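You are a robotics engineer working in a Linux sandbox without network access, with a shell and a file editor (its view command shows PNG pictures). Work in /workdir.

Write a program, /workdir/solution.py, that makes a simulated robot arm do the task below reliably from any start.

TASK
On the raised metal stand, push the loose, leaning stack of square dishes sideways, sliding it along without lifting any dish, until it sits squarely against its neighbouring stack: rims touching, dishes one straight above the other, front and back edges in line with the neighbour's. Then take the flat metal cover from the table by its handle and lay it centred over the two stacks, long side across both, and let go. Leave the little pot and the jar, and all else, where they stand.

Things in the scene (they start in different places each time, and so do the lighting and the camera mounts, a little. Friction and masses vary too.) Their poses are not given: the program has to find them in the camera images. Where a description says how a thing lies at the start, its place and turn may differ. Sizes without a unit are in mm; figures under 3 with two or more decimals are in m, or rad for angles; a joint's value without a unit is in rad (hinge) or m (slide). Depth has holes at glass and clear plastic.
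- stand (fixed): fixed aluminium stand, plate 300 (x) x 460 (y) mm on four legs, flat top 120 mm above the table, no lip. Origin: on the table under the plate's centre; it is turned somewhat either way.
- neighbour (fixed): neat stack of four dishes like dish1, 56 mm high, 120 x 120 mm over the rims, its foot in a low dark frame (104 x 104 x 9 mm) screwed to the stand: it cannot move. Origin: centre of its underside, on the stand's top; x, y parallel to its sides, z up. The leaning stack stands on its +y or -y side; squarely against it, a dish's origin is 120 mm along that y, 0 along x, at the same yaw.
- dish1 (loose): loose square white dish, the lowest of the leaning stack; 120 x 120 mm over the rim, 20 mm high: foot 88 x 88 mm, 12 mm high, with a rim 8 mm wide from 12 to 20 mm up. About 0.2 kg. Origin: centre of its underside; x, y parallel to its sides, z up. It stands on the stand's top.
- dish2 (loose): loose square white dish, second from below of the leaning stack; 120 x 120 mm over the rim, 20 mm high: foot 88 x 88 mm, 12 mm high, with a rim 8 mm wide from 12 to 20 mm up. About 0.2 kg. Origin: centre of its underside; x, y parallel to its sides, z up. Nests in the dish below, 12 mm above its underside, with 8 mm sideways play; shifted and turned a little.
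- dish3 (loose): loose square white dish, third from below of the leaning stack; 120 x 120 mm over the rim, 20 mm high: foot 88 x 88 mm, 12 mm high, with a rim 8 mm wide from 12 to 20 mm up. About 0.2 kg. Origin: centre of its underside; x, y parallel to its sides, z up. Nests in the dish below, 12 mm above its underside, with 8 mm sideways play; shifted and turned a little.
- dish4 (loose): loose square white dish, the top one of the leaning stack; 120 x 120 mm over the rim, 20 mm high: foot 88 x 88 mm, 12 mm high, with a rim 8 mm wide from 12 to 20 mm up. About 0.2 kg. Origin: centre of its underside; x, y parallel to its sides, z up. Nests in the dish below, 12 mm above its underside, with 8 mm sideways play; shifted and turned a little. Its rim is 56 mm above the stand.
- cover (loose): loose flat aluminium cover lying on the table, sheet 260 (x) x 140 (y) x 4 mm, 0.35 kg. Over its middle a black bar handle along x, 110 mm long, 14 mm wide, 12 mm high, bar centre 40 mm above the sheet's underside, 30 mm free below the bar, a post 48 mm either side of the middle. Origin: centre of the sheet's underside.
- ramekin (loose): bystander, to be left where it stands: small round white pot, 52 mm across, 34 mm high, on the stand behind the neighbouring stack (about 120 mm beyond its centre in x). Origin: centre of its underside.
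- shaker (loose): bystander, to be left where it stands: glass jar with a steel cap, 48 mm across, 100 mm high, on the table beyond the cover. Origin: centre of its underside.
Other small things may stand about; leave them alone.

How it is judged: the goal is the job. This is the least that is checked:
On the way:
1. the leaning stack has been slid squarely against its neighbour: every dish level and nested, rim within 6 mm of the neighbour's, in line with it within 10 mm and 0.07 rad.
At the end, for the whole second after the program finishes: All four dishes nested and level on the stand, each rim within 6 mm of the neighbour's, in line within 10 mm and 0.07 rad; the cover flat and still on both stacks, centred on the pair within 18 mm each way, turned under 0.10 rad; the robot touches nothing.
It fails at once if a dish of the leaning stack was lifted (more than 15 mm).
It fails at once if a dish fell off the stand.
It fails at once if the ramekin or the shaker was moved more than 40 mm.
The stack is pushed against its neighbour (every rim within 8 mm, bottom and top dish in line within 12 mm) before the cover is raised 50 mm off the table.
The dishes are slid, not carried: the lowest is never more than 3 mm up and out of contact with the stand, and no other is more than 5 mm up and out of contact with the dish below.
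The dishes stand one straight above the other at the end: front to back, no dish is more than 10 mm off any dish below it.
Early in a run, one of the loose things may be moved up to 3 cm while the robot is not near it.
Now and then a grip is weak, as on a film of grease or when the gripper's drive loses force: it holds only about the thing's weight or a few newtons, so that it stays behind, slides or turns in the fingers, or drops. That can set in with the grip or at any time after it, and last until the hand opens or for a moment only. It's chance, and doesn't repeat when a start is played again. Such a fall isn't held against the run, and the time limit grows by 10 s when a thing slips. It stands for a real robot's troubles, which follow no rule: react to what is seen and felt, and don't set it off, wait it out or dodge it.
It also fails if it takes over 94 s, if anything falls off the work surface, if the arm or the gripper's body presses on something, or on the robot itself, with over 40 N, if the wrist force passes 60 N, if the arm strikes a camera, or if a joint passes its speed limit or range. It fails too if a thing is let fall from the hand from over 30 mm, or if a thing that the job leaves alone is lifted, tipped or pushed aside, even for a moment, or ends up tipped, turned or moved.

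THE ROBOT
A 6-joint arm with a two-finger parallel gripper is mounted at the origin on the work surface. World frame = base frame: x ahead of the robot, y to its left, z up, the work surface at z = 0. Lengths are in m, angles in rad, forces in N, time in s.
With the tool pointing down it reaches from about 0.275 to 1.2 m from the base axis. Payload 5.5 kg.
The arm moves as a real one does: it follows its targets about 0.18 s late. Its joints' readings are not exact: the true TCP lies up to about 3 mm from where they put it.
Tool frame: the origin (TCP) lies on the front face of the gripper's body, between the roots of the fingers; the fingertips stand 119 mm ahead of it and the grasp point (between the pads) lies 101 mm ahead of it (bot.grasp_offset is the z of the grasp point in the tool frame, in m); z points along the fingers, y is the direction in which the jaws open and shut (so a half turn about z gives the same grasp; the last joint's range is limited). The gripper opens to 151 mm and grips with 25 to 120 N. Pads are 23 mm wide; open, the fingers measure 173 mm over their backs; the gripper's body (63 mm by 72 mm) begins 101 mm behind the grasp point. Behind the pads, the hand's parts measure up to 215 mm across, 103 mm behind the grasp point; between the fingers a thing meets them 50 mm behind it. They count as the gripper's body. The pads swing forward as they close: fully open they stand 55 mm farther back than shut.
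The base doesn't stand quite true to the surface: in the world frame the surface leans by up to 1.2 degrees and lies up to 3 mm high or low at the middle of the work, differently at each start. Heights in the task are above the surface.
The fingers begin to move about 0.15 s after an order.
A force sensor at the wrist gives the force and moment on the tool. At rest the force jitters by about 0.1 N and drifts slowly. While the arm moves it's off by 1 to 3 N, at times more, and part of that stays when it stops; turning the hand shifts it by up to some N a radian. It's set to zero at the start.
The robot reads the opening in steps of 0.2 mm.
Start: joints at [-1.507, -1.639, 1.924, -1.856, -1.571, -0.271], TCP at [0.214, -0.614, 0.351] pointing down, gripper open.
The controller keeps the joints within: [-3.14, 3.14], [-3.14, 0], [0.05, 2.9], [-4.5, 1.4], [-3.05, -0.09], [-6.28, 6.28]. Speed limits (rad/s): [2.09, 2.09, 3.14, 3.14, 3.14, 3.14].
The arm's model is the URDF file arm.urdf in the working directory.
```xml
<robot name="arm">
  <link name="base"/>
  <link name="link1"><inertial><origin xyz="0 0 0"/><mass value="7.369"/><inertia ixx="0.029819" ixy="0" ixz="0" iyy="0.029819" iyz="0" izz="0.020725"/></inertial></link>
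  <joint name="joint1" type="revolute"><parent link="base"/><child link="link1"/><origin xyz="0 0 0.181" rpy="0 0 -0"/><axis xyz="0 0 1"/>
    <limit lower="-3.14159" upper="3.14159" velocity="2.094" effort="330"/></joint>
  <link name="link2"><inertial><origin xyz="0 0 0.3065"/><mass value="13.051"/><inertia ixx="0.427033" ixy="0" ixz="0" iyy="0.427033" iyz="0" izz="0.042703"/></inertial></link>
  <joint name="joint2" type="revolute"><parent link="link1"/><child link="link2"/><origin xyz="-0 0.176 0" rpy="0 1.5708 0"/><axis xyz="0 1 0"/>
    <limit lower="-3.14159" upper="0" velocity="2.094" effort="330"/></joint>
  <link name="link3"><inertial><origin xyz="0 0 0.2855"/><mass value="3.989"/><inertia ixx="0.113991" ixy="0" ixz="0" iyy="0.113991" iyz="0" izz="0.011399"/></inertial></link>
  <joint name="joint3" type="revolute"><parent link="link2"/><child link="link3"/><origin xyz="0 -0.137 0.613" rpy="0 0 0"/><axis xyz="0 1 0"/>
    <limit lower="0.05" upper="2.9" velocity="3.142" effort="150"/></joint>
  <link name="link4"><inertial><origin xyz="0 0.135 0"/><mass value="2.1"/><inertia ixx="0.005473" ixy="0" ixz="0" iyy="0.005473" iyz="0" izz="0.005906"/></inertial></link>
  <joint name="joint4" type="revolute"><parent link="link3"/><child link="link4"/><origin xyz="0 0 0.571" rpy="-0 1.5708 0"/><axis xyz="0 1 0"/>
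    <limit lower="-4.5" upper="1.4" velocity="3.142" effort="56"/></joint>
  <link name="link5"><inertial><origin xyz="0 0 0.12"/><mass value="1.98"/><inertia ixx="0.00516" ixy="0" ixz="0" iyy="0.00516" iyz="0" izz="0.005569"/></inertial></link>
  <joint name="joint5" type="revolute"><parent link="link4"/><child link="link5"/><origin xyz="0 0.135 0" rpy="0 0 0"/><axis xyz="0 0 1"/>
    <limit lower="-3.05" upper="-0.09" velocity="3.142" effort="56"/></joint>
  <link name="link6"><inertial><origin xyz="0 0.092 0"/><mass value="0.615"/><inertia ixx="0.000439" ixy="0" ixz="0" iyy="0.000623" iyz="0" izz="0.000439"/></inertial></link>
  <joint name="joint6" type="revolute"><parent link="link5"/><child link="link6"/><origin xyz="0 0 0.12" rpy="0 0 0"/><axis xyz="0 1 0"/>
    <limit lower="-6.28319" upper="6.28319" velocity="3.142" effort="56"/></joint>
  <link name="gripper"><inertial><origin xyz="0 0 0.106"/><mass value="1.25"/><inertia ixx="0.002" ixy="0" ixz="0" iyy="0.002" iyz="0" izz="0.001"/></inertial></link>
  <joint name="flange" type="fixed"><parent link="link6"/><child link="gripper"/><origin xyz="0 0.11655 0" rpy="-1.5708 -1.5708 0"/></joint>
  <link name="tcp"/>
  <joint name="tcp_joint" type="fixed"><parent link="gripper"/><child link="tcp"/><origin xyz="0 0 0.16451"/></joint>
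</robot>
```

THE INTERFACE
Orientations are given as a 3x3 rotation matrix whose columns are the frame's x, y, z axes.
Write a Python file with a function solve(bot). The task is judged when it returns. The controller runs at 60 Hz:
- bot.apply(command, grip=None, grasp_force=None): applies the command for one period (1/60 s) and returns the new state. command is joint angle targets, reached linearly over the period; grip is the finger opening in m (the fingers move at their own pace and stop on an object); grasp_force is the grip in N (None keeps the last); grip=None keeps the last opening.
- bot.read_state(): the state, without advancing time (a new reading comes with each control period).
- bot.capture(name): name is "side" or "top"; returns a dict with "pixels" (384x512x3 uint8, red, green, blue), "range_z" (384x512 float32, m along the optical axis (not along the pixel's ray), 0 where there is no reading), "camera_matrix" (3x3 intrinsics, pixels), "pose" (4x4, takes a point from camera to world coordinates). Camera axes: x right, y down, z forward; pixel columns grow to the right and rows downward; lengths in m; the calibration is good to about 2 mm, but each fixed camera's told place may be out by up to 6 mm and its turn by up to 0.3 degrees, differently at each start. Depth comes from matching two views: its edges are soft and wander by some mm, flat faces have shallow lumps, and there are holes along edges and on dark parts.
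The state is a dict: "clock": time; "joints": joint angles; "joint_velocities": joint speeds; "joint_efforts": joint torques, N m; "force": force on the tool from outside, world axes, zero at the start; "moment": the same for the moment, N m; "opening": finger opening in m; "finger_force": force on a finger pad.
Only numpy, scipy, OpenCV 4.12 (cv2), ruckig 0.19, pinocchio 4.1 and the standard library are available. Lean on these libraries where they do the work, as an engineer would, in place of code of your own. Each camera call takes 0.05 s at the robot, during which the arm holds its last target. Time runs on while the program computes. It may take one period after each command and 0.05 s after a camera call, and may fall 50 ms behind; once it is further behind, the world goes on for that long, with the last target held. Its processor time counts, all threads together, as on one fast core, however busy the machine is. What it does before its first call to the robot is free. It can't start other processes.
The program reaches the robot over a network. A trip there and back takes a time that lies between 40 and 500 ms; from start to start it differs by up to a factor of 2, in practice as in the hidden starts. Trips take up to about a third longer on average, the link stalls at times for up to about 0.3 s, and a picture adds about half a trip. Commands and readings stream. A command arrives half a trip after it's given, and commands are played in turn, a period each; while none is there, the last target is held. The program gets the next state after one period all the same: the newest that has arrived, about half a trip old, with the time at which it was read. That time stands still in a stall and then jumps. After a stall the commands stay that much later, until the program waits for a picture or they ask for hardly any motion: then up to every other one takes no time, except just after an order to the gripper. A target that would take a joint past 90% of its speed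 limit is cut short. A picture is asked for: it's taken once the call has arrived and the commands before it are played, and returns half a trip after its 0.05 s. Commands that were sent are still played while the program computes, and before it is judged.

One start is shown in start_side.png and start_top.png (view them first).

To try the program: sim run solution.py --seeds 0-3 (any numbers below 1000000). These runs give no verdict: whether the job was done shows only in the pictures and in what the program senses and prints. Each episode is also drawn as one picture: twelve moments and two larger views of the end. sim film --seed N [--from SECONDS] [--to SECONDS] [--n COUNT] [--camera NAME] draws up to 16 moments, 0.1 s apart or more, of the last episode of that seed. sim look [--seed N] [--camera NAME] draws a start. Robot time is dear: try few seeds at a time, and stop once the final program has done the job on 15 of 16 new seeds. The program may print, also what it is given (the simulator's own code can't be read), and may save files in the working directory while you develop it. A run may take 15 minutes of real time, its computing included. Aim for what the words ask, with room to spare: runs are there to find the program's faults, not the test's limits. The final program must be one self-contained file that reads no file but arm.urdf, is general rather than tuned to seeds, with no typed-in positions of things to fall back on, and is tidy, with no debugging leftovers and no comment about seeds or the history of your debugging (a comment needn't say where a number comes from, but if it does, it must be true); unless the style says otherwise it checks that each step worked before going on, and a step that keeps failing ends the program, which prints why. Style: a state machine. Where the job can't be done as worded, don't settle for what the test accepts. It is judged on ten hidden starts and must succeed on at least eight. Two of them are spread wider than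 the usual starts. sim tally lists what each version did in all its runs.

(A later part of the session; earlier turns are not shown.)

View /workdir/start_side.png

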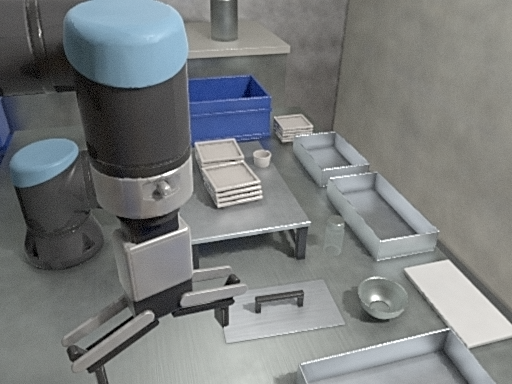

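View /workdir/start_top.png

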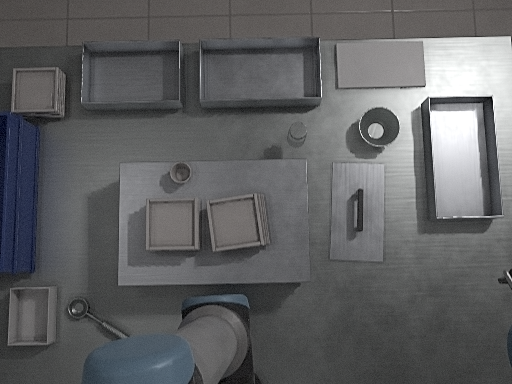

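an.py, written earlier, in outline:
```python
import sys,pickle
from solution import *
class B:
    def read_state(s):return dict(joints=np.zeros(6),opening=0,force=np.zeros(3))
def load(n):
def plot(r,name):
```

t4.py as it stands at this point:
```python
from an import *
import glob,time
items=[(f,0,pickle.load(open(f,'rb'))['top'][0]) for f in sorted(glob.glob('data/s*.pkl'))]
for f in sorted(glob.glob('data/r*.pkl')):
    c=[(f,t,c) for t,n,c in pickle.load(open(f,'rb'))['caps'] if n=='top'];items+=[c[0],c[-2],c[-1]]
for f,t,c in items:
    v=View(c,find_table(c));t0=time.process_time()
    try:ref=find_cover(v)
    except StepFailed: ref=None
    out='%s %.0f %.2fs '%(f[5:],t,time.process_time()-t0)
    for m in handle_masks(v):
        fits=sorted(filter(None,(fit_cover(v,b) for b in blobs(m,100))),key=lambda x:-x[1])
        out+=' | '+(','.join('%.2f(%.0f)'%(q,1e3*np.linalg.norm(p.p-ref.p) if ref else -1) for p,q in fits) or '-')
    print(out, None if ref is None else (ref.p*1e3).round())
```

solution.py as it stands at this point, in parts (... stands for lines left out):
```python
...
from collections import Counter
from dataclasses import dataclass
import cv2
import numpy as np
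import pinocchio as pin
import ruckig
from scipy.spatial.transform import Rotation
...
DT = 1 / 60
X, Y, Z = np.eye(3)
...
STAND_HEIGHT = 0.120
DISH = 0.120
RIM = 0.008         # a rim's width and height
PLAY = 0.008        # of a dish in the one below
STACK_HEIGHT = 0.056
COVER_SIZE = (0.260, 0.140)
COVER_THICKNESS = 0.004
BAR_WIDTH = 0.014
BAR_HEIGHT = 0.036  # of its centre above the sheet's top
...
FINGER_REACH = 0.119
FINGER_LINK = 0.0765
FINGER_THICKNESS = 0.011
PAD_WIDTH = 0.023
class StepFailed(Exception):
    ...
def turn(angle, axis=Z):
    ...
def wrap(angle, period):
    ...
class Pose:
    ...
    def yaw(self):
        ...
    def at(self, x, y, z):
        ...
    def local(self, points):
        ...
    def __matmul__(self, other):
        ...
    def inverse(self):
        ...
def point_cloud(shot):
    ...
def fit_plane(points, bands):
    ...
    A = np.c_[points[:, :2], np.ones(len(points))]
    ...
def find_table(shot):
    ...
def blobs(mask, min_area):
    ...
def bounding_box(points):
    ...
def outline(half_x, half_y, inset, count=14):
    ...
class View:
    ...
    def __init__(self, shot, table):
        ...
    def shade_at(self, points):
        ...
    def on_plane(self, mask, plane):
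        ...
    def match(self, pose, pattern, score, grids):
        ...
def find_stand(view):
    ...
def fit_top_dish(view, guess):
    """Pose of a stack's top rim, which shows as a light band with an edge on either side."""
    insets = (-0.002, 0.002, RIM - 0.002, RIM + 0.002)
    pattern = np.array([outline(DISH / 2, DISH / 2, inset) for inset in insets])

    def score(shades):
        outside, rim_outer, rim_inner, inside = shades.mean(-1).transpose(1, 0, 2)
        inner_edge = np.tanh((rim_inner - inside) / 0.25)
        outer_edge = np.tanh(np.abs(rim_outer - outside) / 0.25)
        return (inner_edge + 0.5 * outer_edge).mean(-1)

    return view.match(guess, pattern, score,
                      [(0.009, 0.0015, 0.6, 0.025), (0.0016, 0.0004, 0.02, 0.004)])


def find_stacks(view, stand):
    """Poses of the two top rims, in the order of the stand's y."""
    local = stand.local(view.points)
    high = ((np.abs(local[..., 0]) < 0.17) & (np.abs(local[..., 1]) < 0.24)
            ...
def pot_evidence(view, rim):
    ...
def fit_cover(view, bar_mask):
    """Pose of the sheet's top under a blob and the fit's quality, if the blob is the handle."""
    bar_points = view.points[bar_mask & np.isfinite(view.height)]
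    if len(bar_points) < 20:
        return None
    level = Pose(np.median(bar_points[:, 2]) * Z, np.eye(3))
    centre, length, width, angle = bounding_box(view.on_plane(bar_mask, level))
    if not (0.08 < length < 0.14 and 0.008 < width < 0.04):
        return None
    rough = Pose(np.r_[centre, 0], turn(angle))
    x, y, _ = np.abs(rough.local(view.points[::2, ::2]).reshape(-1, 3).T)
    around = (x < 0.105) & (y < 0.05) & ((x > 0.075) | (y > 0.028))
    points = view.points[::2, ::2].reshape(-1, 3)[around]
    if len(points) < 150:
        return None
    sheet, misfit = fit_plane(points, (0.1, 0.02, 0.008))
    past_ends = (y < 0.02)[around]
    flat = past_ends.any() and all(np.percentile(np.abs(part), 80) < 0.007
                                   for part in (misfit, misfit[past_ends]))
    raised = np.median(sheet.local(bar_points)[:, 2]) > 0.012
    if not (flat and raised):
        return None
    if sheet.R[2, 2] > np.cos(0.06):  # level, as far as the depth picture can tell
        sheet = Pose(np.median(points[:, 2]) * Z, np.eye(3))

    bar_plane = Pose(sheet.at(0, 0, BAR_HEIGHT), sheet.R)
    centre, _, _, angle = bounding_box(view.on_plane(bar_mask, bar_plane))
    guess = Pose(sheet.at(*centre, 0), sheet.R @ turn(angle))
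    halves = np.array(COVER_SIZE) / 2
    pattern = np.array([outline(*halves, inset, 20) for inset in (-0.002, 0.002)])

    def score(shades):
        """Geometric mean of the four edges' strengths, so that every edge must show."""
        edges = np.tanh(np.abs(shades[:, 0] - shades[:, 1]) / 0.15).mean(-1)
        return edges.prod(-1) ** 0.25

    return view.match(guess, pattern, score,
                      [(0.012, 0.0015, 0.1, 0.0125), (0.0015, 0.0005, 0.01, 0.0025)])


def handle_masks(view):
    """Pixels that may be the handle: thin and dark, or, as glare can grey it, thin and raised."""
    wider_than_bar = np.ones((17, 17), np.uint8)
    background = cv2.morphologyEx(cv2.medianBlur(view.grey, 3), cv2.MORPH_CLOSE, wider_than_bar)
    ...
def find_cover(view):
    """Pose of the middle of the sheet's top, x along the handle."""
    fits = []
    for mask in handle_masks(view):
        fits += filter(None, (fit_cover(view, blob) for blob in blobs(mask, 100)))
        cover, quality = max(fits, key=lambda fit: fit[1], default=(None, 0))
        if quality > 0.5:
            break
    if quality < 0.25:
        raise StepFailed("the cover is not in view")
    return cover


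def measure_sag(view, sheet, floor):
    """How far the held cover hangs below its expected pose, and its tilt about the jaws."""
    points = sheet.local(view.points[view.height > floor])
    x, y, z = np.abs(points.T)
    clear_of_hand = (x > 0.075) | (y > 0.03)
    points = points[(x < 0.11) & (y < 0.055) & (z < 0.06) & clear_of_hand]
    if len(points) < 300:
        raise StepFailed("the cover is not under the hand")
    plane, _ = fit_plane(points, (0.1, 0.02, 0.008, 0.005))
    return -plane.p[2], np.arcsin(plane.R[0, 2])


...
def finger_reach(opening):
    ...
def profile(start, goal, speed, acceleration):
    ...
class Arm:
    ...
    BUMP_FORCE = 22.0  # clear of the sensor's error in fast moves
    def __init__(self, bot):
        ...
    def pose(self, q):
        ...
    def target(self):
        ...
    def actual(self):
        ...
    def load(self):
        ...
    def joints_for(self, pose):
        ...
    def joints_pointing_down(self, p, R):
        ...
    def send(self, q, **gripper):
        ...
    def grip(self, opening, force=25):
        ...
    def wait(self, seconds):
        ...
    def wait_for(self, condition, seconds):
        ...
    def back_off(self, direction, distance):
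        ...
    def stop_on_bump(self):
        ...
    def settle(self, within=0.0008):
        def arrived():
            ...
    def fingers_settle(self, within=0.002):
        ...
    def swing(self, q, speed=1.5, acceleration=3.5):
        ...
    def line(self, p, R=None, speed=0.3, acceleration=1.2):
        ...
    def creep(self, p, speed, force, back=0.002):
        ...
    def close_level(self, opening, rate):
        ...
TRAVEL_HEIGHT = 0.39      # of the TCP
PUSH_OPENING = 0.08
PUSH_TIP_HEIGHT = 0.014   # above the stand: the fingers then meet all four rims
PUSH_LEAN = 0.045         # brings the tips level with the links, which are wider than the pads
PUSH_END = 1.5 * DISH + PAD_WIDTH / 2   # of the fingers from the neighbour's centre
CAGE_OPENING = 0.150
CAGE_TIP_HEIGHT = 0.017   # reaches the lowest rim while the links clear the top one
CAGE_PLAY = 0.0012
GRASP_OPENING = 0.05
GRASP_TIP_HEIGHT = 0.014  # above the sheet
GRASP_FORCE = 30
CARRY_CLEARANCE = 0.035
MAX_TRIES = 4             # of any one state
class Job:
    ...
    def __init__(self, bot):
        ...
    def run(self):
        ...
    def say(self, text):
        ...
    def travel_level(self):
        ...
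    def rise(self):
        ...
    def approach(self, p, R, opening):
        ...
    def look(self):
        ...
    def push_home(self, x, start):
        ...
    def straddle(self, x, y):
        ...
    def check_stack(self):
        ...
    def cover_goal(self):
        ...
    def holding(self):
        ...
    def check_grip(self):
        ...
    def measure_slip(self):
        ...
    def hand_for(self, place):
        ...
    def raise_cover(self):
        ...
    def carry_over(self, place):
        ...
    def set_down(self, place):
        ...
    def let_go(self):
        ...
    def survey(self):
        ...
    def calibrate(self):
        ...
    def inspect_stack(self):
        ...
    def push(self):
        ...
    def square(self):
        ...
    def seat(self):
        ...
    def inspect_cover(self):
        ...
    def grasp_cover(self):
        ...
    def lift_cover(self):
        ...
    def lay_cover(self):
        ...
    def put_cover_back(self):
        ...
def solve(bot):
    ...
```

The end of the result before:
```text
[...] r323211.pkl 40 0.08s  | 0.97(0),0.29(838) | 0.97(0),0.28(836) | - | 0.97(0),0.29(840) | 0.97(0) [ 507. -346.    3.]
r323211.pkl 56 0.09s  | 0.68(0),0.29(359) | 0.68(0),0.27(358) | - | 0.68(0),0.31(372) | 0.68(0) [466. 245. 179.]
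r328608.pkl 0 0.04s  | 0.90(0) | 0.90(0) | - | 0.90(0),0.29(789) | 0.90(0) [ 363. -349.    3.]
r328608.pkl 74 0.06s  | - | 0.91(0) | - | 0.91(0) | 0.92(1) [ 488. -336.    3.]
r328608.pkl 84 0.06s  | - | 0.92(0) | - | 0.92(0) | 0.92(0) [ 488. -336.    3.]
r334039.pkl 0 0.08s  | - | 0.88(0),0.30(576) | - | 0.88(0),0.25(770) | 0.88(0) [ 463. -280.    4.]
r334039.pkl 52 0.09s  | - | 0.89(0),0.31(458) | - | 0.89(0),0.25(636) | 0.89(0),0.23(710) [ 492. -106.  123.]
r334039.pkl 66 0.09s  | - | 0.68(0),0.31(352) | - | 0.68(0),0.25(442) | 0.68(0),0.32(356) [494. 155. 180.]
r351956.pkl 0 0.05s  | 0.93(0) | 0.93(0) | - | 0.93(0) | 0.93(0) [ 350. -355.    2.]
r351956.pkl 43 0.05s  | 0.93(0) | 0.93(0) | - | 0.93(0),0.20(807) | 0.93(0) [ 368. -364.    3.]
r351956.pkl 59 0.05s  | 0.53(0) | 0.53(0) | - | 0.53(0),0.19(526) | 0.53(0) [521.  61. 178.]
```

```bash
cd /workdir; cat > t5.py <<'E'
from an import *
import glob
items=[(f,0,pickle.load(open(f,'rb'))['top'][0]) for f in sorted(glob.glob('data/s*.pkl'))]
for f in sorted(glob.glob('data/r*.pkl')):
    c=[(f,t,c) for t,n,c in pickle.load(open(f,'rb'))['caps'] if n=='top'];items+=[c[0],c[-1]]
T=[];F=[]
for f,t,c in items:
    v=View(c,find_table(c));ref=find_cover(v)
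    for k,m in enumerate(handle_masks(v)):
        for b in blobs(m,100):
            r=fit_cover(v,b)
            if not r:continue
            p,q=r;L=p.local(v.points[b&np.isfinite(v.height)])
            on=v.on_plane(b,Pose(p.at(0,0,.036),p.R))
            row=[k,q,np.median(L[:,2])*1e3,np.percentile(L[:,2],90)*1e3,*(p.p*1e3),np.hypot(*on[:,:2].mean(0))*1e3]
            (T if np.linalg.norm(p.p-ref.p)<.02 else F).append(row)
np.set_printoptions(suppress=True,precision=2,linewidth=150)
T=np.array(T);F=np.array(F);print(T.min(0),T.max(0),sep='\n');print(F[np.argsort(-F[:,1])][:14]);print(F.max(0))
E
python3 t5.py
```

```text
[   0.      0.53   26.46   35.16  350.02 -396.46    1.68    0.39]
[  4.     0.97  36.17  41.91 551.62 244.94 180.05  14.21]
[[  3.     0.47  29.79  35.34 238.88 450.15   0.14  10.88]
 [  3.     0.45  29.23  35.81 237.78 448.74   0.45  11.8 ]
 [  4.     0.44  15.1   19.21 246.18 236.83  -1.06  16.27]
 [  4.     0.42  17.44  21.94 248.21 245.88  -0.98   9.95]
 [  4.     0.34  16.6   20.89 182.98 269.58  -0.56   8.96]
 [  4.     0.34  14.07  18.12 220.21 221.77   1.08   9.48]
 [  0.     0.33  12.82  17.15 220.15 221.93   1.1    3.22]
 [  4.     0.33  15.64  19.93 243.17 244.18   0.23  16.52]
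 [  0.     0.33  12.72  18.07 215.71 214.67   0.55   9.68]
 [  3.     0.33  30.42  36.89 222.99 531.56   0.3    8.32]
 [  4.     0.33  17.63  22.5  246.22 236.5   -0.86  19.96]
 [  0.     0.32  13.11  20.88 242.59 236.36  -0.75  11.94]
 [  3.     0.32  30.34  37.07 227.92 522.94   0.57  12.04]
 [  4.     0.32  15.95  19.46 201.33 250.45   0.89  18.92]]
[  4.     0.47  31.08  37.17 248.21 531.56   2.44  19.96]
```

```bash
cd /workdir; python3 - <<'E'
s=open('part1.py').read()
def rep(a,b):
    global s
    assert a in s,a
    s=s.replace(a,b)
rep("[:, 2]) > 0.012","[:, 2]) > 0.02")
rep('''    return view.match(guess, pattern, score,
                      [(0.012, 0.0015, 0.1, 0.0125), (0.0015, 0.0005, 0.01, 0.0025)])
''','''    cover, quality = view.match(guess, pattern, score,
                                [(0.012, 0.0015, 0.1, 0.0125), (0.0015, 0.0005, 0.01, 0.0025)])
    on_table = cover.p[2] < STAND_HEIGHT / 4  # over the stand its edges show more faintly
    return (cover, quality) if quality > (0.55 if on_table else 0.3) else None
''')
a=s.index("    fits = []\n");b=s.index("def measure_sag")
s=s[:a]+'''    for mask in handle_masks(view):
        fits = list(filter(None, (fit_cover(view, blob) for blob in blobs(mask, 100))))
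        if fits:
            return max(fits, key=lambda fit: fit[1])[0]
    raise StepFailed("the cover is not in view")


'''+s[b:]
open('part1.py','w').write(s)
E
cat part1.py part2.py > solution.py; python3 t4.py | cut -c1-130; sim run solution.py --seeds 400-407 > a.txt; grep -v "in the hand\|drawn\|printed" a.txt
```

```text
s0.pkl 0 0.06s  | 0.96(0) | 0.96(0) | - | 0.96(0) | 0.96(0) [ 402. -396.    2.]
s1.pkl 0 0.06s  | 0.96(0) | 0.96(0) | - | 0.96(0) | 0.96(0) [ 376. -384.    4.]
s2.pkl 0 0.05s  | 0.95(0) | 0.95(0) | - | 0.95(0) | 0.95(0) [ 404. -227.    3.]
s3.pkl 0 0.05s  | 0.97(0) | 0.97(0) | - | 0.97(0) | 0.97(0) [ 507. -378.    2.]
s4.pkl 0 0.05s  | 0.93(0) | 0.92(0) | - | 0.92(0) | 0.92(0) [ 350. -355.    3.]
s5.pkl 0 0.09s  | 0.97(0) | 0.97(0) | - | 0.97(0) | 0.97(1) [ 533. -358.    3.]
r290790.pkl 0 0.04s  | 0.97(0) | 0.97(1) | - | 0.97(0) | 0.97(0) [ 482. -352.    3.]
r290790.pkl 54 0.04s  | 0.94(0) | 0.92(2) | - | 0.92(2) | 0.94(0) [ 492. -403.    4.]
r290790.pkl 70 0.04s  | 0.67(0) | 0.67(1) | - | 0.67(0) | 0.67(1) [551.  30. 179.]
r296515.pkl 1 0.05s  | - | 0.88(0) | - | 0.88(0) | 0.88(0) [ 463. -322.    2.]
r296515.pkl 67 0.05s  | - | - | - | 0.64(0) | 0.65(0) [485.  35. 178.]
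r296515.pkl 67 0.10s  | - | - | - | 0.63(0) | 0.64(0) [485.  35. 179.]
r311828.pkl 0 0.04s  | 0.95(0) | 0.95(0) | - | 0.95(0) | 0.95(0) [ 404. -227.    3.]
r311828.pkl 51 0.05s  | 0.97(0) | 0.97(0) | - | 0.97(1) | 0.97(0) [ 419. -216.    3.]
r311828.pkl 66 0.05s  | 0.61(0) | 0.61(0) | - | 0.61(2) | 0.61(0) [481. 199. 179.]
r317740.pkl 0 0.05s  | 0.97(0) | 0.97(0) | - | 0.97(0) | 0.97(0) [ 507. -378.    2.]
r317740.pkl 55 0.05s  | 0.97(0) | 0.97(0) | - | 0.97(0) | 0.97(0) [ 528. -386.    3.]
r317740.pkl 70 0.05s  | 0.63(0) | 0.63(0) | - | 0.63(0) | 0.63(0) [471.  93. 179.]
r319974.pkl 0 0.05s  | 0.96(0) | 0.96(0) | - | 0.96(0) | 0.96(0) [ 402. -396.    2.]
r319974.pkl 51 0.11s  | - | - | - | - | - None
r319974.pkl 58 0.05s  | 0.62(0) | 0.61(3) | - | 0.61(3) | 0.62(3) [457.   1. 180.]
r323211.pkl 0 0.09s  | 0.97(0) | 0.97(0) | - | 0.63(2) | 0.56(3) [ 533. -357.    3.]
r323211.pkl 40 0.09s  | 0.97(0) | 0.97(0) | - | 0.97(0) | 0.97(0) [ 507. -346.    3.]
r323211.pkl 56 0.09s  | 0.68(0) | 0.68(0) | - | 0.68(0) | 0.68(0) [466. 245. 179.]
r328608.pkl 0 0.04s  | 0.90(0) | 0.90(0) | - | 0.90(0) | 0.90(0) [ 363. -349.    3.]
r328608.pkl 74 0.06s  | - | 0.91(0) | - | 0.91(0) | 0.92(1) [ 488. -336.    3.]
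r328608.pkl 84 0.05s  | - | 0.92(0) | - | 0.92(0) | 0.92(0) [ 488. -336.    3.]
r334039.pkl 0 0.05s  | - | 0.88(0) | - | 0.88(0) | 0.88(0) [ 463. -280.    4.]
r334039.pkl 52 0.06s  | - | 0.89(0) | - | 0.89(0) | 0.89(0) [ 492. -106.  123.]
r334039.pkl 66 0.06s  | - | 0.68(0) | - | 0.68(0) | 0.68(0) [494. 155. 180.]
r351956.pkl 0 0.05s  | 0.93(0) | 0.93(0) | - | 0.93(0) | 0.93(0) [ 350. -355.    2.]
r351956.pkl 43 0.04s  | 0.93(0) | 0.93(0) | - | 0.93(0) | 0.93(0) [ 368. -364.    3.]
r351956.pkl 59 0.05s  | 0.53(0) | 0.53(0) | - | 0.53(0) | 0.53(0) [521.  61. 178.]
seed 400: ran (67.66 s, 0.62 s of it while the program computed)
  peaks (forces smoothed over 0.04 s; joint_speed as a share of its limit): {'wrist_N': 13.64, 'joint_speed': 0.72}
    [ 18.4 s] camera and arm differ by [-3.3  2.6 -8.5] mm
    [ 20.9 s] top dish: gap 38.1 mm, 12.2 mm out of line, turned -0.112 rad
    [ 29.7 s] pushed until it stopped, 1.0 mm short of rim to rim
    [ 32.4 s] top dish: gap -1.2 mm, 5.5 mm out of line, turned -0.004 rad
    [ 46.6 s] pushed until it stopped, 0.9 mm short of rim to rim
    [ 49.0 s] top dish: gap -1.1 mm, 0.9 mm out of line, turned -0.008 rad
    [ 49.3 s] cover: [-431.4    3.5 -175.1] mm from its place, turned -0.216 rad
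    [ 49.3 s] top dish: gap -1.4 mm, 0.9 mm out of line, turned -0.008 rad
    [ 63.4 s] cover set down, height +0.8 mm from plan
    [ 66.2 s] cover: [-5.5  1.9 -0.5] mm from its place, turned 0.001 rad
    [ 66.2 s] done
seed 401: ran (66.63 s, 0.63 s of it while the program computed)
  peaks (forces smoothed over 0.04 s; joint_speed as a share of its limit): {'wrist_N': 12.43, 'joint_speed': 0.71}
    [ 17.9 s] camera and arm differ by [ 1.7  3.5 -5.7] mm
    [ 20.2 s] top dish: gap 52.1 mm, 1.6 mm out of line, turned 0.129 rad
    [ 29.3 s] pushed until it stopped, 1.0 mm short of rim to rim
    [ 31.6 s] top dish: gap -1.5 mm, 9.2 mm out of line, turned 0.000 rad
    [ 46.0 s] pushed until it stopped, 1.0 mm short of rim to rim
    [ 48.4 s] top dish: gap -1.2 mm, 1.0 mm out of line, turned 0.004 rad
    [ 48.6 s] cover: [-377.8   67.5 -176.1] mm from its place, turned -1.113 rad
    [ 48.6 s] top dish: gap -1.5 mm, 1.4 mm out of line, turned 0.004 rad
    [ 62.6 s] cover set down, height +0.2 mm from plan
    [ 65.2 s] cover: [-2.   0.2  0.7] mm from its place, turned -0.016 rad
    [ 65.2 s] done
seed 402: ran (66.86 s, 0.62 s of it while the program computed)
  peaks (forces smoothed over 0.04 s; joint_speed as a share of its limit): {'wrist_N': 12.92, 'joint_speed': 0.72}
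    [ 15.8 s] camera and arm differ by [ 4.9 -6.7  1.2] mm
    [ 18.1 s] top dish: gap 67.2 mm, 5.2 mm out of line, turned 0.058 rad
    [ 28.4 s] pushed until it stopped, 1.1 mm short of rim to rim
    [ 31.2 s] top dish: gap -0.5 mm, -0.1 mm out of line, turned -0.004 rad
    [ 44.8 s] pushed until it stopped, 1.1 mm short of rim to rim
    [ 47.7 s] top dish: gap -0.5 mm, 0.2 mm out of line, turned -0.008 rad
    [ 48.0 s] cover: [-551.2  129.8 -176. ] mm from its place, turned -0.575 rad
    [ 48.0 s] top dish: gap -0.5 mm, 0.2 mm out of line, turned -0.012 rad
    [ 62.7 s] cover set down, height -1.5 mm from plan
    [ 65.4 s] cover: [-3.7  0.3 -0.2] mm from its place, turned 0.009 rad
    [ 65.4 s] done
seed 403: ran (67.0 s, 0.63 s of it while the program computed)
  peaks (forces smoothed over 0.04 s; joint_speed as a share of its limit): {'wrist_N': 12.83, 'joint_speed': 0.72}
    [ 16.7 s] camera and arm differ by [-3.8  7.6 -6.2] mm
    [ 19.3 s] top dish: gap 47.9 mm, -17.5 mm out of line, turned -0.042 rad
    [ 28.9 s] pushed until it stopped, 1.6 mm short of rim to rim
    [ 31.4 s] top dish: gap -0.1 mm, -18.5 mm out of line, turned 0.000 rad
    [ 46.4 s] pushed until it stopped, 1.6 mm short of rim to rim
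    [ 48.9 s] top dish: gap -1.4 mm, -0.2 mm out of line, turned 0.000 rad
    [ 49.1 s] cover: [-478.1  182.1 -175.6] mm from its place, turned -1.182 rad
    [ 49.1 s] top dish: gap -1.5 mm, -0.5 mm out of line, turned 0.004 rad
    [ 62.7 s] cover set down, height +2.1 mm from plan
    [ 65.5 s] cover: [-0.2  1.2 -0.7] mm from its place, turned -0.016 rad
    [ 65.5 s] done
seed 404: ran (67.58 s, 0.6 s of it while the program computed)
  peaks (forces smoothed over 0.04 s; joint_speed as a share of its limit): {'wrist_N': 12.96, 'joint_speed': 0.72}
    [ 16.8 s] camera and arm differ by [ 2.1 -2.1  3.6] mm
    [ 19.3 s] top dish: gap 57.8 mm, -15.5 mm out of line, turned 0.076 rad
    [ 28.4 s] pushed until it stopped, 1.7 mm short of rim to rim
    [ 30.9 s] top dish: gap -0.3 mm, -6.9 mm out of line, turned 0.009 rad
    [ 45.9 s] pushed until it stopped, 1.7 mm short of rim to rim
    [ 48.3 s] top dish: gap 0.1 mm, 0.6 mm out of line, turned 0.001 rad
    [ 48.6 s] cover: [-545.4   81.4 -175.5] mm from its place, turned -1.060 rad
    [ 48.6 s] top dish: gap -1.8 mm, 0.6 mm out of line, turned -0.003 rad
    [ 63.3 s] cover set down, height -0.2 mm from plan
    [ 66.1 s] cover: [ 1.6 -0.3 -0. ] mm from its place, turned -0.023 rad
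    [ 66.1 s] done
seed 405: ran (66.9 s, 0.56 s of it while the program computed)
  peaks (forces smoothed over 0.04 s; joint_speed as a share of its limit): {'wrist_N': 12.77, 'joint_speed': 0.71}
    [ 15.7 s] camera and arm differ by [0.9 7.3 0.1] mm
    [ 18.0 s] top dish: gap 61.6 mm, -22.0 mm out of line, turned 0.074 rad
    [ 27.9 s] pushed until it stopped, 0.9 mm short of rim to rim
    [ 30.2 s] top dish: gap -0.0 mm, -14.1 mm out of line, turned 0.004 rad
    [ 45.6 s] pushed until it stopped, 0.9 mm short of rim to rim
    [ 48.0 s] top dish: gap -0.0 mm, -0.8 mm out of line, turned -0.001 rad
    [ 48.2 s] cover: [-374.1  123.  -177.7] mm from its place, turned 1.313 rad
    [ 48.2 s] top dish: gap 0.0 mm, -0.7 mm out of line, turned -0.005 rad
    [ 62.7 s] cover set down, height -0.5 mm from plan
    [ 65.4 s] cover: [ 1.9 -0.  -0.8] mm from its place, turned -0.006 rad
    [ 65.4 s] done
seed 406: ran (66.76 s, 0.58 s of it while the program computed)
  peaks (forces smoothed over 0.04 s; joint_speed as a share of its limit): {'wrist_N': 13.4, 'joint_speed': 0.72}
    [ 16.4 s] camera and arm differ by [3.1 6.6 1. ] mm
    [ 18.9 s] top dish: gap 41.6 mm, 0.5 mm out of line, turned -0.062 rad
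    [ 28.1 s] pushed until it stopped, 1.2 mm short of rim to rim
    [ 30.7 s] top dish: gap -1.4 mm, -2.9 mm out of line, turned 0.005 rad
    [ 45.5 s] pushed until it stopped, 1.3 mm short of rim to rim
    [ 48.1 s] top dish: gap 0.2 mm, -0.1 mm out of line, turned 0.000 rad
    [ 48.4 s] cover: [-601.2  215.7 -175. ] mm from its place, turned 1.464 rad
    [ 48.4 s] top dish: gap 0.4 mm, 0.1 mm out of line, turned -0.004 rad
    [ 62.4 s] cover set down, height +3.0 mm from plan
    [ 65.2 s] cover: [ 5.2 -0.4 -0.4] mm from its place, turned 0.001 rad
    [ 65.2 s] done
seed 407: ran (63.3 s, 0.62 s of it while the program computed)
  peaks (forces smoothed over 0.04 s; joint_speed as a share of its limit): {'wrist_N': 13.75, 'joint_speed': 0.71}
    [ 15.7 s] camera and arm differ by [-2.7  2.   1.7] mm
    [ 18.0 s] top dish: gap 42.2 mm, -11.8 mm out of line, turned 0.100 rad
    [ 26.9 s] pushed until it stopped, 1.3 mm short of rim to rim
    [ 29.2 s] top dish: gap -0.8 mm, -1.8 mm out of line, turned 0.004 rad
    [ 42.9 s] pushed until it stopped, 1.3 mm short of rim to rim
    [ 45.3 s] top dish: gap -0.9 mm, 0.8 mm out of line, turned 0.004 rad
    [ 45.5 s] cover: [-388.2  137.  -175. ] mm from its place, turned 1.186 rad
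    [ 45.5 s] top dish: gap -1.1 mm, 0.7 mm out of line, turned 0.004 rad
    [ 59.2 s] cover set down, height +1.7 mm from plan
    [ 61.9 s] cover: [-0.4  1.   0.4] mm from its place, turned -0.016 rad
    [ 61.9 s] done
8 run
```

```bash
cd /workdir; sim run solution.py --seeds 408-415 > b.txt; grep -v "in the hand\|drawn\|printed\|pushed\|differ" b.txt
python3 - <<'E'
import cv2,re,numpy as np
fs=re.findall(r'picture: (\S+)',open('a.txt').read()+open('b.txt').read())
top=[];side=[]
for f in fs:
    im=cv2.imread(f);n=f[-7:-4]
    t=im[675+90:675+370,30:520].copy();cv2.putText(t,n,(5,20),0,.7,(0,255,255),2);top.append(t)
    a=cv2.resize(im[55:200,105:250],None,fx=1.7,fy=1.7);b=cv2.resize(im[450+55:450+200,900+105:900+250],None,fx=1.7,fy=1.7)
    s=np.hstack([a,b]);cv2.putText(s,n,(5,20),0,.7,(0,255,255),2);side.append(s)
for L,n in((top,'endtop'),(side,'endside')):cv2.imwrite(f'pics/{n}.png',np.vstack([np.hstack(L[i:i+4]) for i in range(0,16,4)]))
E
sim tally | tail -25
```

View /workdir/pics/endtop.png

View /workdir/pics/endside.png

```text
seed 408: ran (70.03 s, 0.6 s of it while the program computed)
  peaks (forces smoothed over 0.04 s; joint_speed as a share of its limit): {'wrist_N': 13.15, 'joint_speed': 0.72}
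    [ 20.7 s] top dish: gap 78.1 mm, -17.2 mm out of line, turned 0.000 rad
    [ 34.1 s] top dish: gap -0.3 mm, -18.1 mm out of line, turned -0.013 rad
    [ 51.8 s] top dish: gap -0.4 mm, 0.3 mm out of line, turned -0.005 rad
    [ 52.0 s] cover: [-438.2   21.3 -175.9] mm from its place, turned 0.067 rad
    [ 52.0 s] top dish: gap -0.3 mm, 0.2 mm out of line, turned 0.003 rad
    [ 65.9 s] cover set down, height +1.4 mm from plan
    [ 68.5 s] cover: [-1.1  0.6  0.1] mm from its place, turned -0.015 rad
    [ 68.5 s] done
seed 409: ran (68.79 s, 0.6 s of it while the program computed)
  peaks (forces smoothed over 0.04 s; joint_speed as a share of its limit): {'wrist_N': 12.98, 'joint_speed': 0.72}
    [ 20.2 s] top dish: gap 50.5 mm, -4.3 mm out of line, turned -0.025 rad
    [ 33.2 s] top dish: gap 1.3 mm, -3.4 mm out of line, turned -0.012 rad
    [ 50.8 s] top dish: gap 0.0 mm, 0.4 mm out of line, turned -0.004 rad
    [ 51.0 s] cover: [-380.4  178.2 -174.3] mm from its place, turned 0.840 rad
    [ 51.0 s] top dish: gap 0.0 mm, 0.2 mm out of line, turned -0.004 rad
    [ 64.6 s] cover set down, height +2.9 mm from plan
    [ 67.3 s] cover: [-1.5 -0.2 -0.2] mm from its place, turned -0.010 rad
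    [ 67.3 s] done
seed 410: ran (70.02 s, 0.62 s of it while the program computed)
  peaks (forces smoothed over 0.04 s; joint_speed as a share of its limit): {'wrist_N': 13.22, 'joint_speed': 0.71}
    [ 23.8 s] top dish: gap 32.5 mm, 10.0 mm out of line, turned 0.062 rad
    [ 34.4 s] top dish: gap -1.8 mm, 14.8 mm out of line, turned 0.004 rad
    [ 51.1 s] top dish: gap -1.6 mm, 1.1 mm out of line, turned -0.009 rad
    [ 51.4 s] cover: [-414.5  -89.3 -175.2] mm from its place, turned -0.302 rad
    [ 51.4 s] top dish: gap -1.5 mm, 1.3 mm out of line, turned -0.008 rad
    [ 65.8 s] cover set down, height -1.3 mm from plan
    [ 68.5 s] cover: [-4.4 -1.6 -0.8] mm from its place, turned -0.009 rad
    [ 68.5 s] done
seed 411: ran (87.76 s, 0.87 s of it while the program computed)
  peaks (forces smoothed over 0.04 s; joint_speed as a share of its limit): {'wrist_N': 13.44, 'joint_speed': 0.72}
    [ 15.4 s] top dish: gap 78.4 mm, -9.4 mm out of line, turned -0.004 rad
    [ 28.7 s] top dish: gap 2.0 mm, -11.2 mm out of line, turned -0.008 rad
    [ 46.5 s] top dish: gap 2.2 mm, -0.2 mm out of line, turned -0.017 rad
    [ 46.7 s] cover: [-496.5  203.9 -177.6] mm from its place, turned 1.310 rad
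    [ 46.7 s] top dish: gap 2.1 mm, 0.1 mm out of line, turned -0.012 rad
    [ 51.8 s] lift_cover failed: the handle is not between the fingers
    [ 54.1 s] cover: [-500.2  204.8 -176.6] mm from its place, turned 1.294 rad
    [ 54.1 s] top dish: gap 2.0 mm, -0.2 mm out of line, turned -0.020 rad
    [ 60.0 s] lift_cover failed: the cover has slipped in the fingers
    [ 67.1 s] cover set down, height +0.7 mm from plan
    [ 69.5 s] cover: [-502.9  206.6 -176.5] mm from its place, turned 1.281 rad
    [ 69.5 s] top dish: gap 2.0 mm, 0.2 mm out of line, turned -0.020 rad
    [ 83.6 s] cover set down, height -0.7 mm from plan
    [ 86.3 s] cover: [-1.7 -0.7  1. ] mm from its place, turned -0.011 rad
    [ 86.3 s] done
seed 412: ran (66.25 s, 0.58 s of it while the program computed)
  peaks (forces smoothed over 0.04 s; joint_speed as a share of its limit): {'wrist_N': 13.67, 'joint_speed': 0.72}
    [ 17.9 s] top dish: gap 81.5 mm, -5.1 mm out of line, turned 0.004 rad
    [ 31.4 s] top dish: gap -0.4 mm, -6.3 mm out of line, turned -0.004 rad
    [ 48.0 s] top dish: gap -0.5 mm, -0.4 mm out of line, turned -0.008 rad
    [ 48.2 s] cover: [-492.2   22.1 -176.2] mm from its place, turned -1.322 rad
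    [ 48.2 s] top dish: gap -0.3 mm, -0.4 mm out of line, turned -0.004 rad
    [ 62.3 s] cover set down, height -1.5 mm from plan
    [ 64.8 s] cover: [-1.8  0.3  0.1] mm from its place, turned -0.005 rad
    [ 64.8 s] done
seed 413: ran (64.99 s, 0.58 s of it while the program computed)
  peaks (forces smoothed over 0.04 s; joint_speed as a share of its limit): {'wrist_N': 12.86, 'joint_speed': 0.72}
    [ 17.6 s] top dish: gap 85.3 mm, 6.8 mm out of line, turned 0.045 rad
    [ 30.9 s] top dish: gap 1.1 mm, 4.5 mm out of line, turned -0.005 rad
    [ 47.4 s] top dish: gap 1.0 mm, 0.0 mm out of line, turned -0.005 rad
    [ 47.7 s] cover: [-305.7  -72.3 -175.3] mm from its place, turned -1.347 rad
    [ 47.7 s] top dish: gap 1.0 mm, -0.0 mm out of line, turned -0.009 rad
    [ 61.1 s] cover set down, height +0.1 mm from plan
    [ 63.6 s] cover: [-2.8  1.3  0.2] mm from its place, turned 0.000 rad
    [ 63.6 s] done
seed 414: ran (64.99 s, 0.63 s of it while the program computed)
  peaks (forces smoothed over 0.04 s; joint_speed as a share of its limit): {'wrist_N': 12.93, 'joint_speed': 0.72}
    [ 18.3 s] top dish: gap 49.0 mm, 7.1 mm out of line, turned -0.109 rad
    [ 30.4 s] top dish: gap 0.2 mm, -2.0 mm out of line, turned -0.005 rad
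    [ 47.6 s] top dish: gap 0.3 mm, 0.2 mm out of line, turned -0.004 rad
    [ 47.8 s] cover: [-432.7  106.  -174.3] mm from its place, turned -0.922 rad
    [ 47.8 s] top dish: gap 0.3 mm, 0.5 mm out of line, turned -0.004 rad
    [ 60.8 s] cover set down, height +3.1 mm from plan
    [ 63.5 s] cover: [ 1.5  1.  -0.4] mm from its place, turned 0.020 rad
    [ 63.5 s] done
seed 415: ran (78.63 s, 0.72 s of it while the program computed)
  peaks (forces smoothed over 0.04 s; joint_speed as a share of its limit): {'wrist_N': 13.04, 'joint_speed': 0.72}
    [ 19.6 s] top dish: gap 67.3 mm, -14.9 mm out of line, turned 0.017 rad
    [ 32.8 s] top dish: gap -1.2 mm, -15.3 mm out of line, turned -0.020 rad
    [ 51.0 s] top dish: gap -1.5 mm, 1.0 mm out of line, turned -0.016 rad
    [ 51.2 s] cover: [-582.1   83.3 -175.2] mm from its place, turned -1.547 rad
    [ 51.2 s] top dish: gap -1.5 mm, 0.8 mm out of line, turned -0.008 rad
    [ 56.7 s] lift_cover failed: the handle is not between the fingers
    [ 59.1 s] cover: [-583.2   83.3 -175.9] mm from its place, turned -1.559 rad
    [ 59.1 s] top dish: gap -1.6 mm, 0.8 mm out of line, turned -0.012 rad
    [ 74.1 s] cover set down, height -0.4 mm from plan
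    [ 77.1 s] cover: [-4.4 -1.1  0.1] mm from its place, turned -0.007 rad
    [ 77.1 s] done
8 run
versions 1-1: 6 runs
version 2, exp1.py: 1 runs, on seeds 1; peak wrist force 62 N, highest fall 0 mm, largest shift of a thing to be left alone 0 mm
version 3, exp1.py: 1 runs, on seeds 1; peak wrist force 39 N, highest fall 0 mm, largest shift of a thing to be left alone 0 mm
version 4, dev.py: 1 runs, on seeds 0; peak wrist force 14 N, highest fall 0 mm, largest shift of a thing to be left alone 0 mm
version 5, dev.py: 4 runs, on seeds 2-5; peak wrist force 16 N, highest fall 0 mm, largest shift of a thing to be left alone 0 mm
version 6, dev6.py: 1 runs, on seeds 6; peak wrist force 13 N, highest fall 70 mm, largest shift of a thing to be left alone 0 mm
version 7, dev7.py: 1 runs, on seeds 7; peak wrist force 13 N, highest fall 35 mm, largest shift of a thing to be left alone 0 mm
version 8, dev8.py: 1 runs, on seeds 8; peak wrist force 13 N, highest fall 32 mm, largest shift of a thing to be left alone 0 mm
version 9, solution.py: 4 runs, on seeds 100-103; peak wrist force 16 N, highest fall 0 mm, largest shift of a thing to be left alone 0 mm
version 10, solution.py: 8 runs, on seeds 200-207; peak wrist force 15 N, highest fall 0 mm, largest shift of a thing to be left alone 0 mm
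version 11, solution.py: 8 runs, on seeds 300-307; peak wrist force 14 N, highest fall 0 mm, largest shift of a thing to be left alone 0 mm
version 12, dev.py: 1 runs, on seeds 300; peak wrist force 13 N, highest fall 0 mm, largest shift of a thing to be left alone 0 mm
version 13, solution.py as it stands: 16 runs, on seeds 400-415; peak wrist force 14 N, highest fall 0 mm, largest shift of a thing to be left alone 0 mm
```

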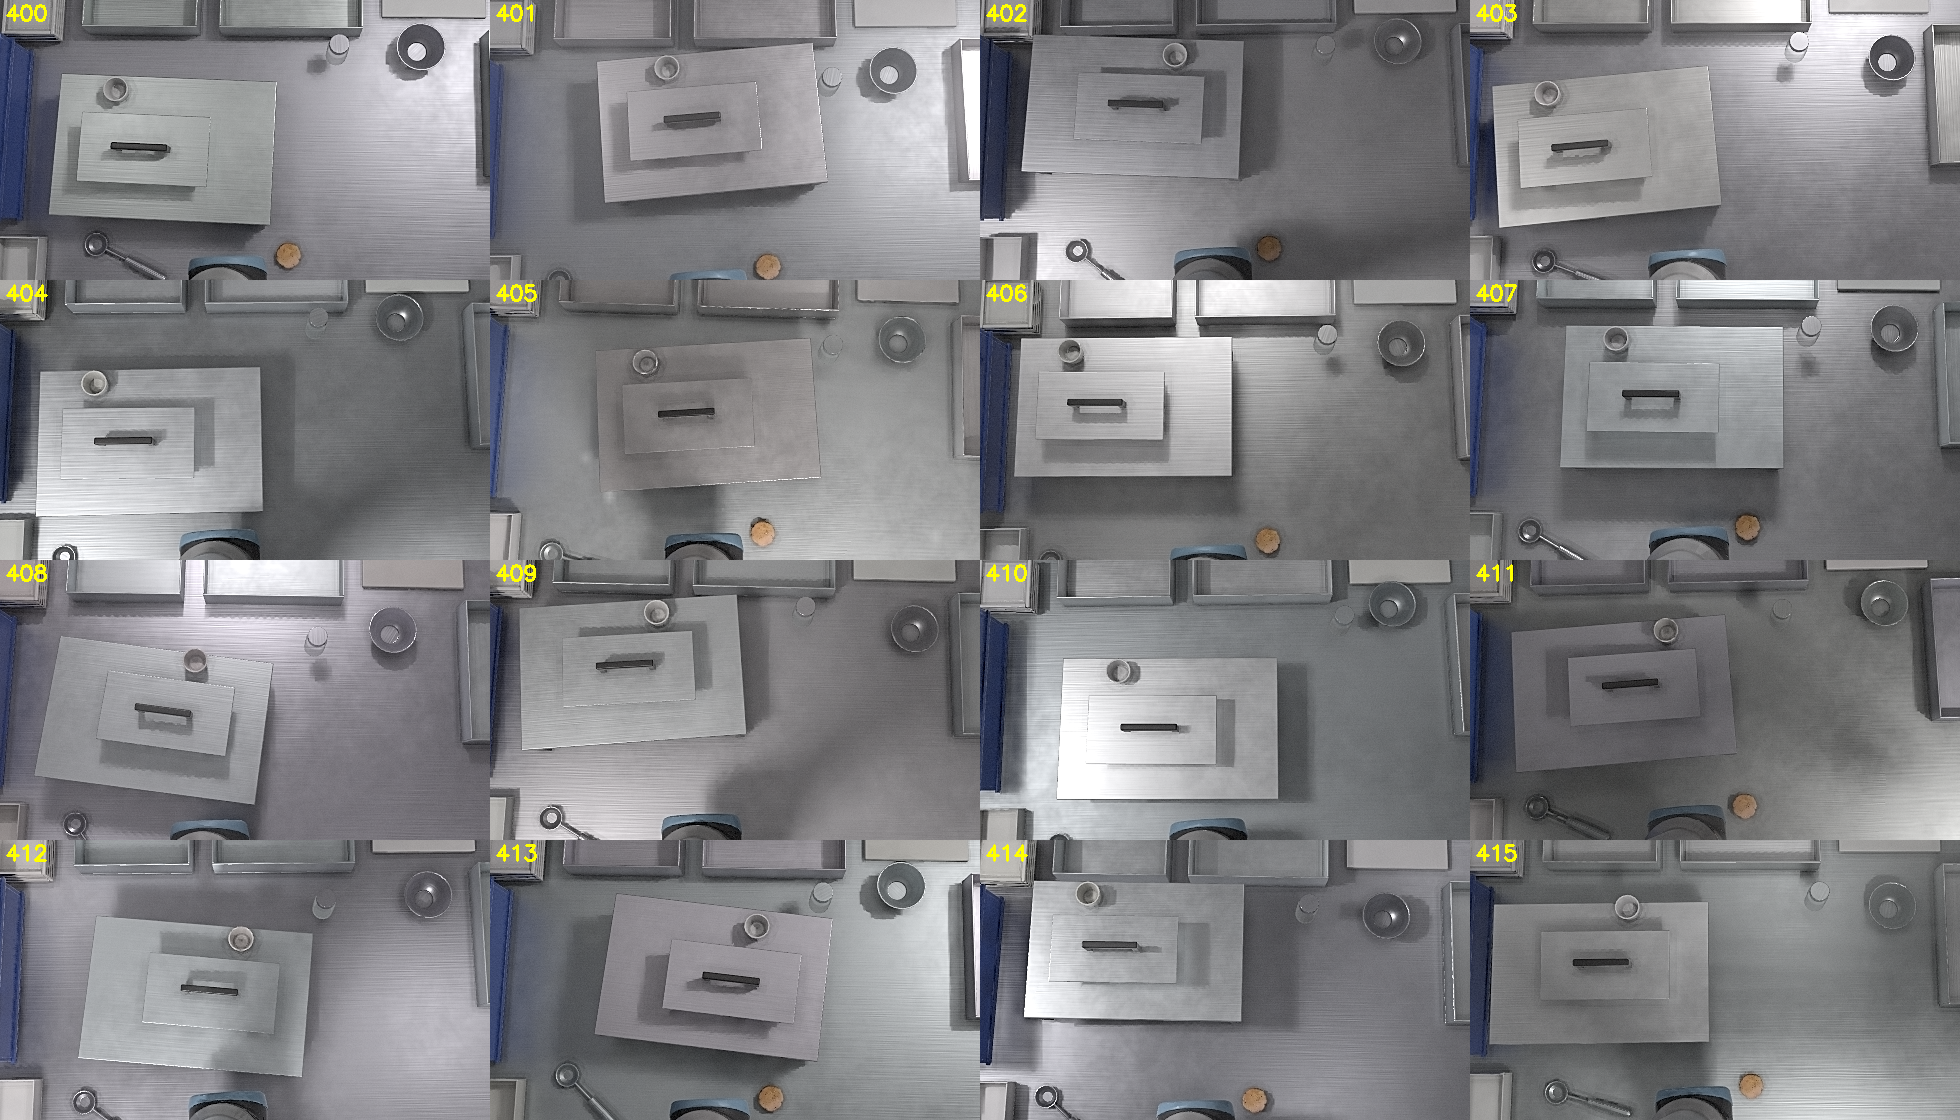

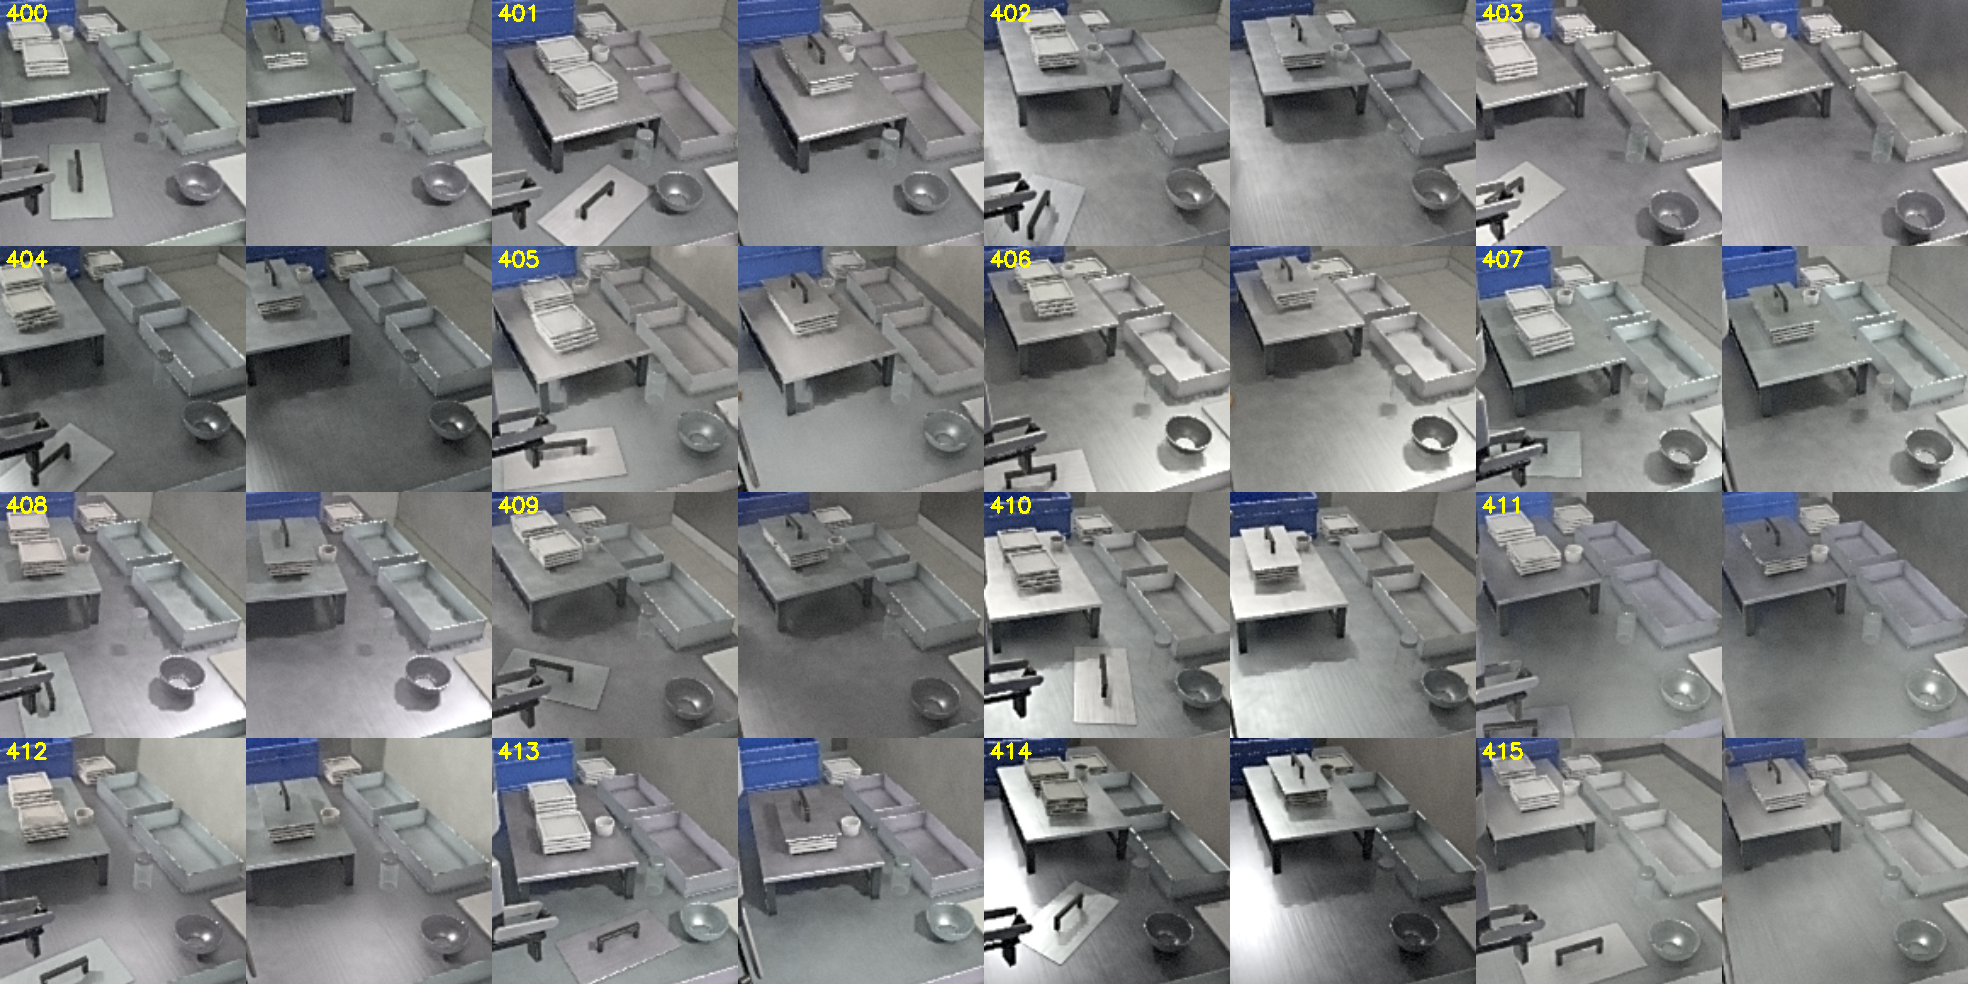

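```bash
cd /workdir; grep -n -i "dbg\|seed\|pickle\|open(" solution.py; awk 'length>100' solution.py; wc -l solution.py; grep "in the hand" b.txt | sed -n 7,10p; mkdir -p dev && mv cap.py exp1.py v*.py t[0-9].py an.py part?.py wrap.py dev*.py a.txt b.txt data dev/; ls
```

```text
830 solution.py
    [ 60.0 s] cover in the hand: sag 7.1 mm, tilt -0.007 rad
    [ 75.6 s] cover in the hand: sag 0.2 mm, tilt -0.004 rad
    [ 78.4 s] cover in the hand: sag 1.1 mm, tilt 0.013 rad
    [ 54.2 s] cover in the hand: sag 0.5 mm, tilt 0.002 rad
arm.urdf
dev
pics
solution.py
start_side.png
start_top.png
```

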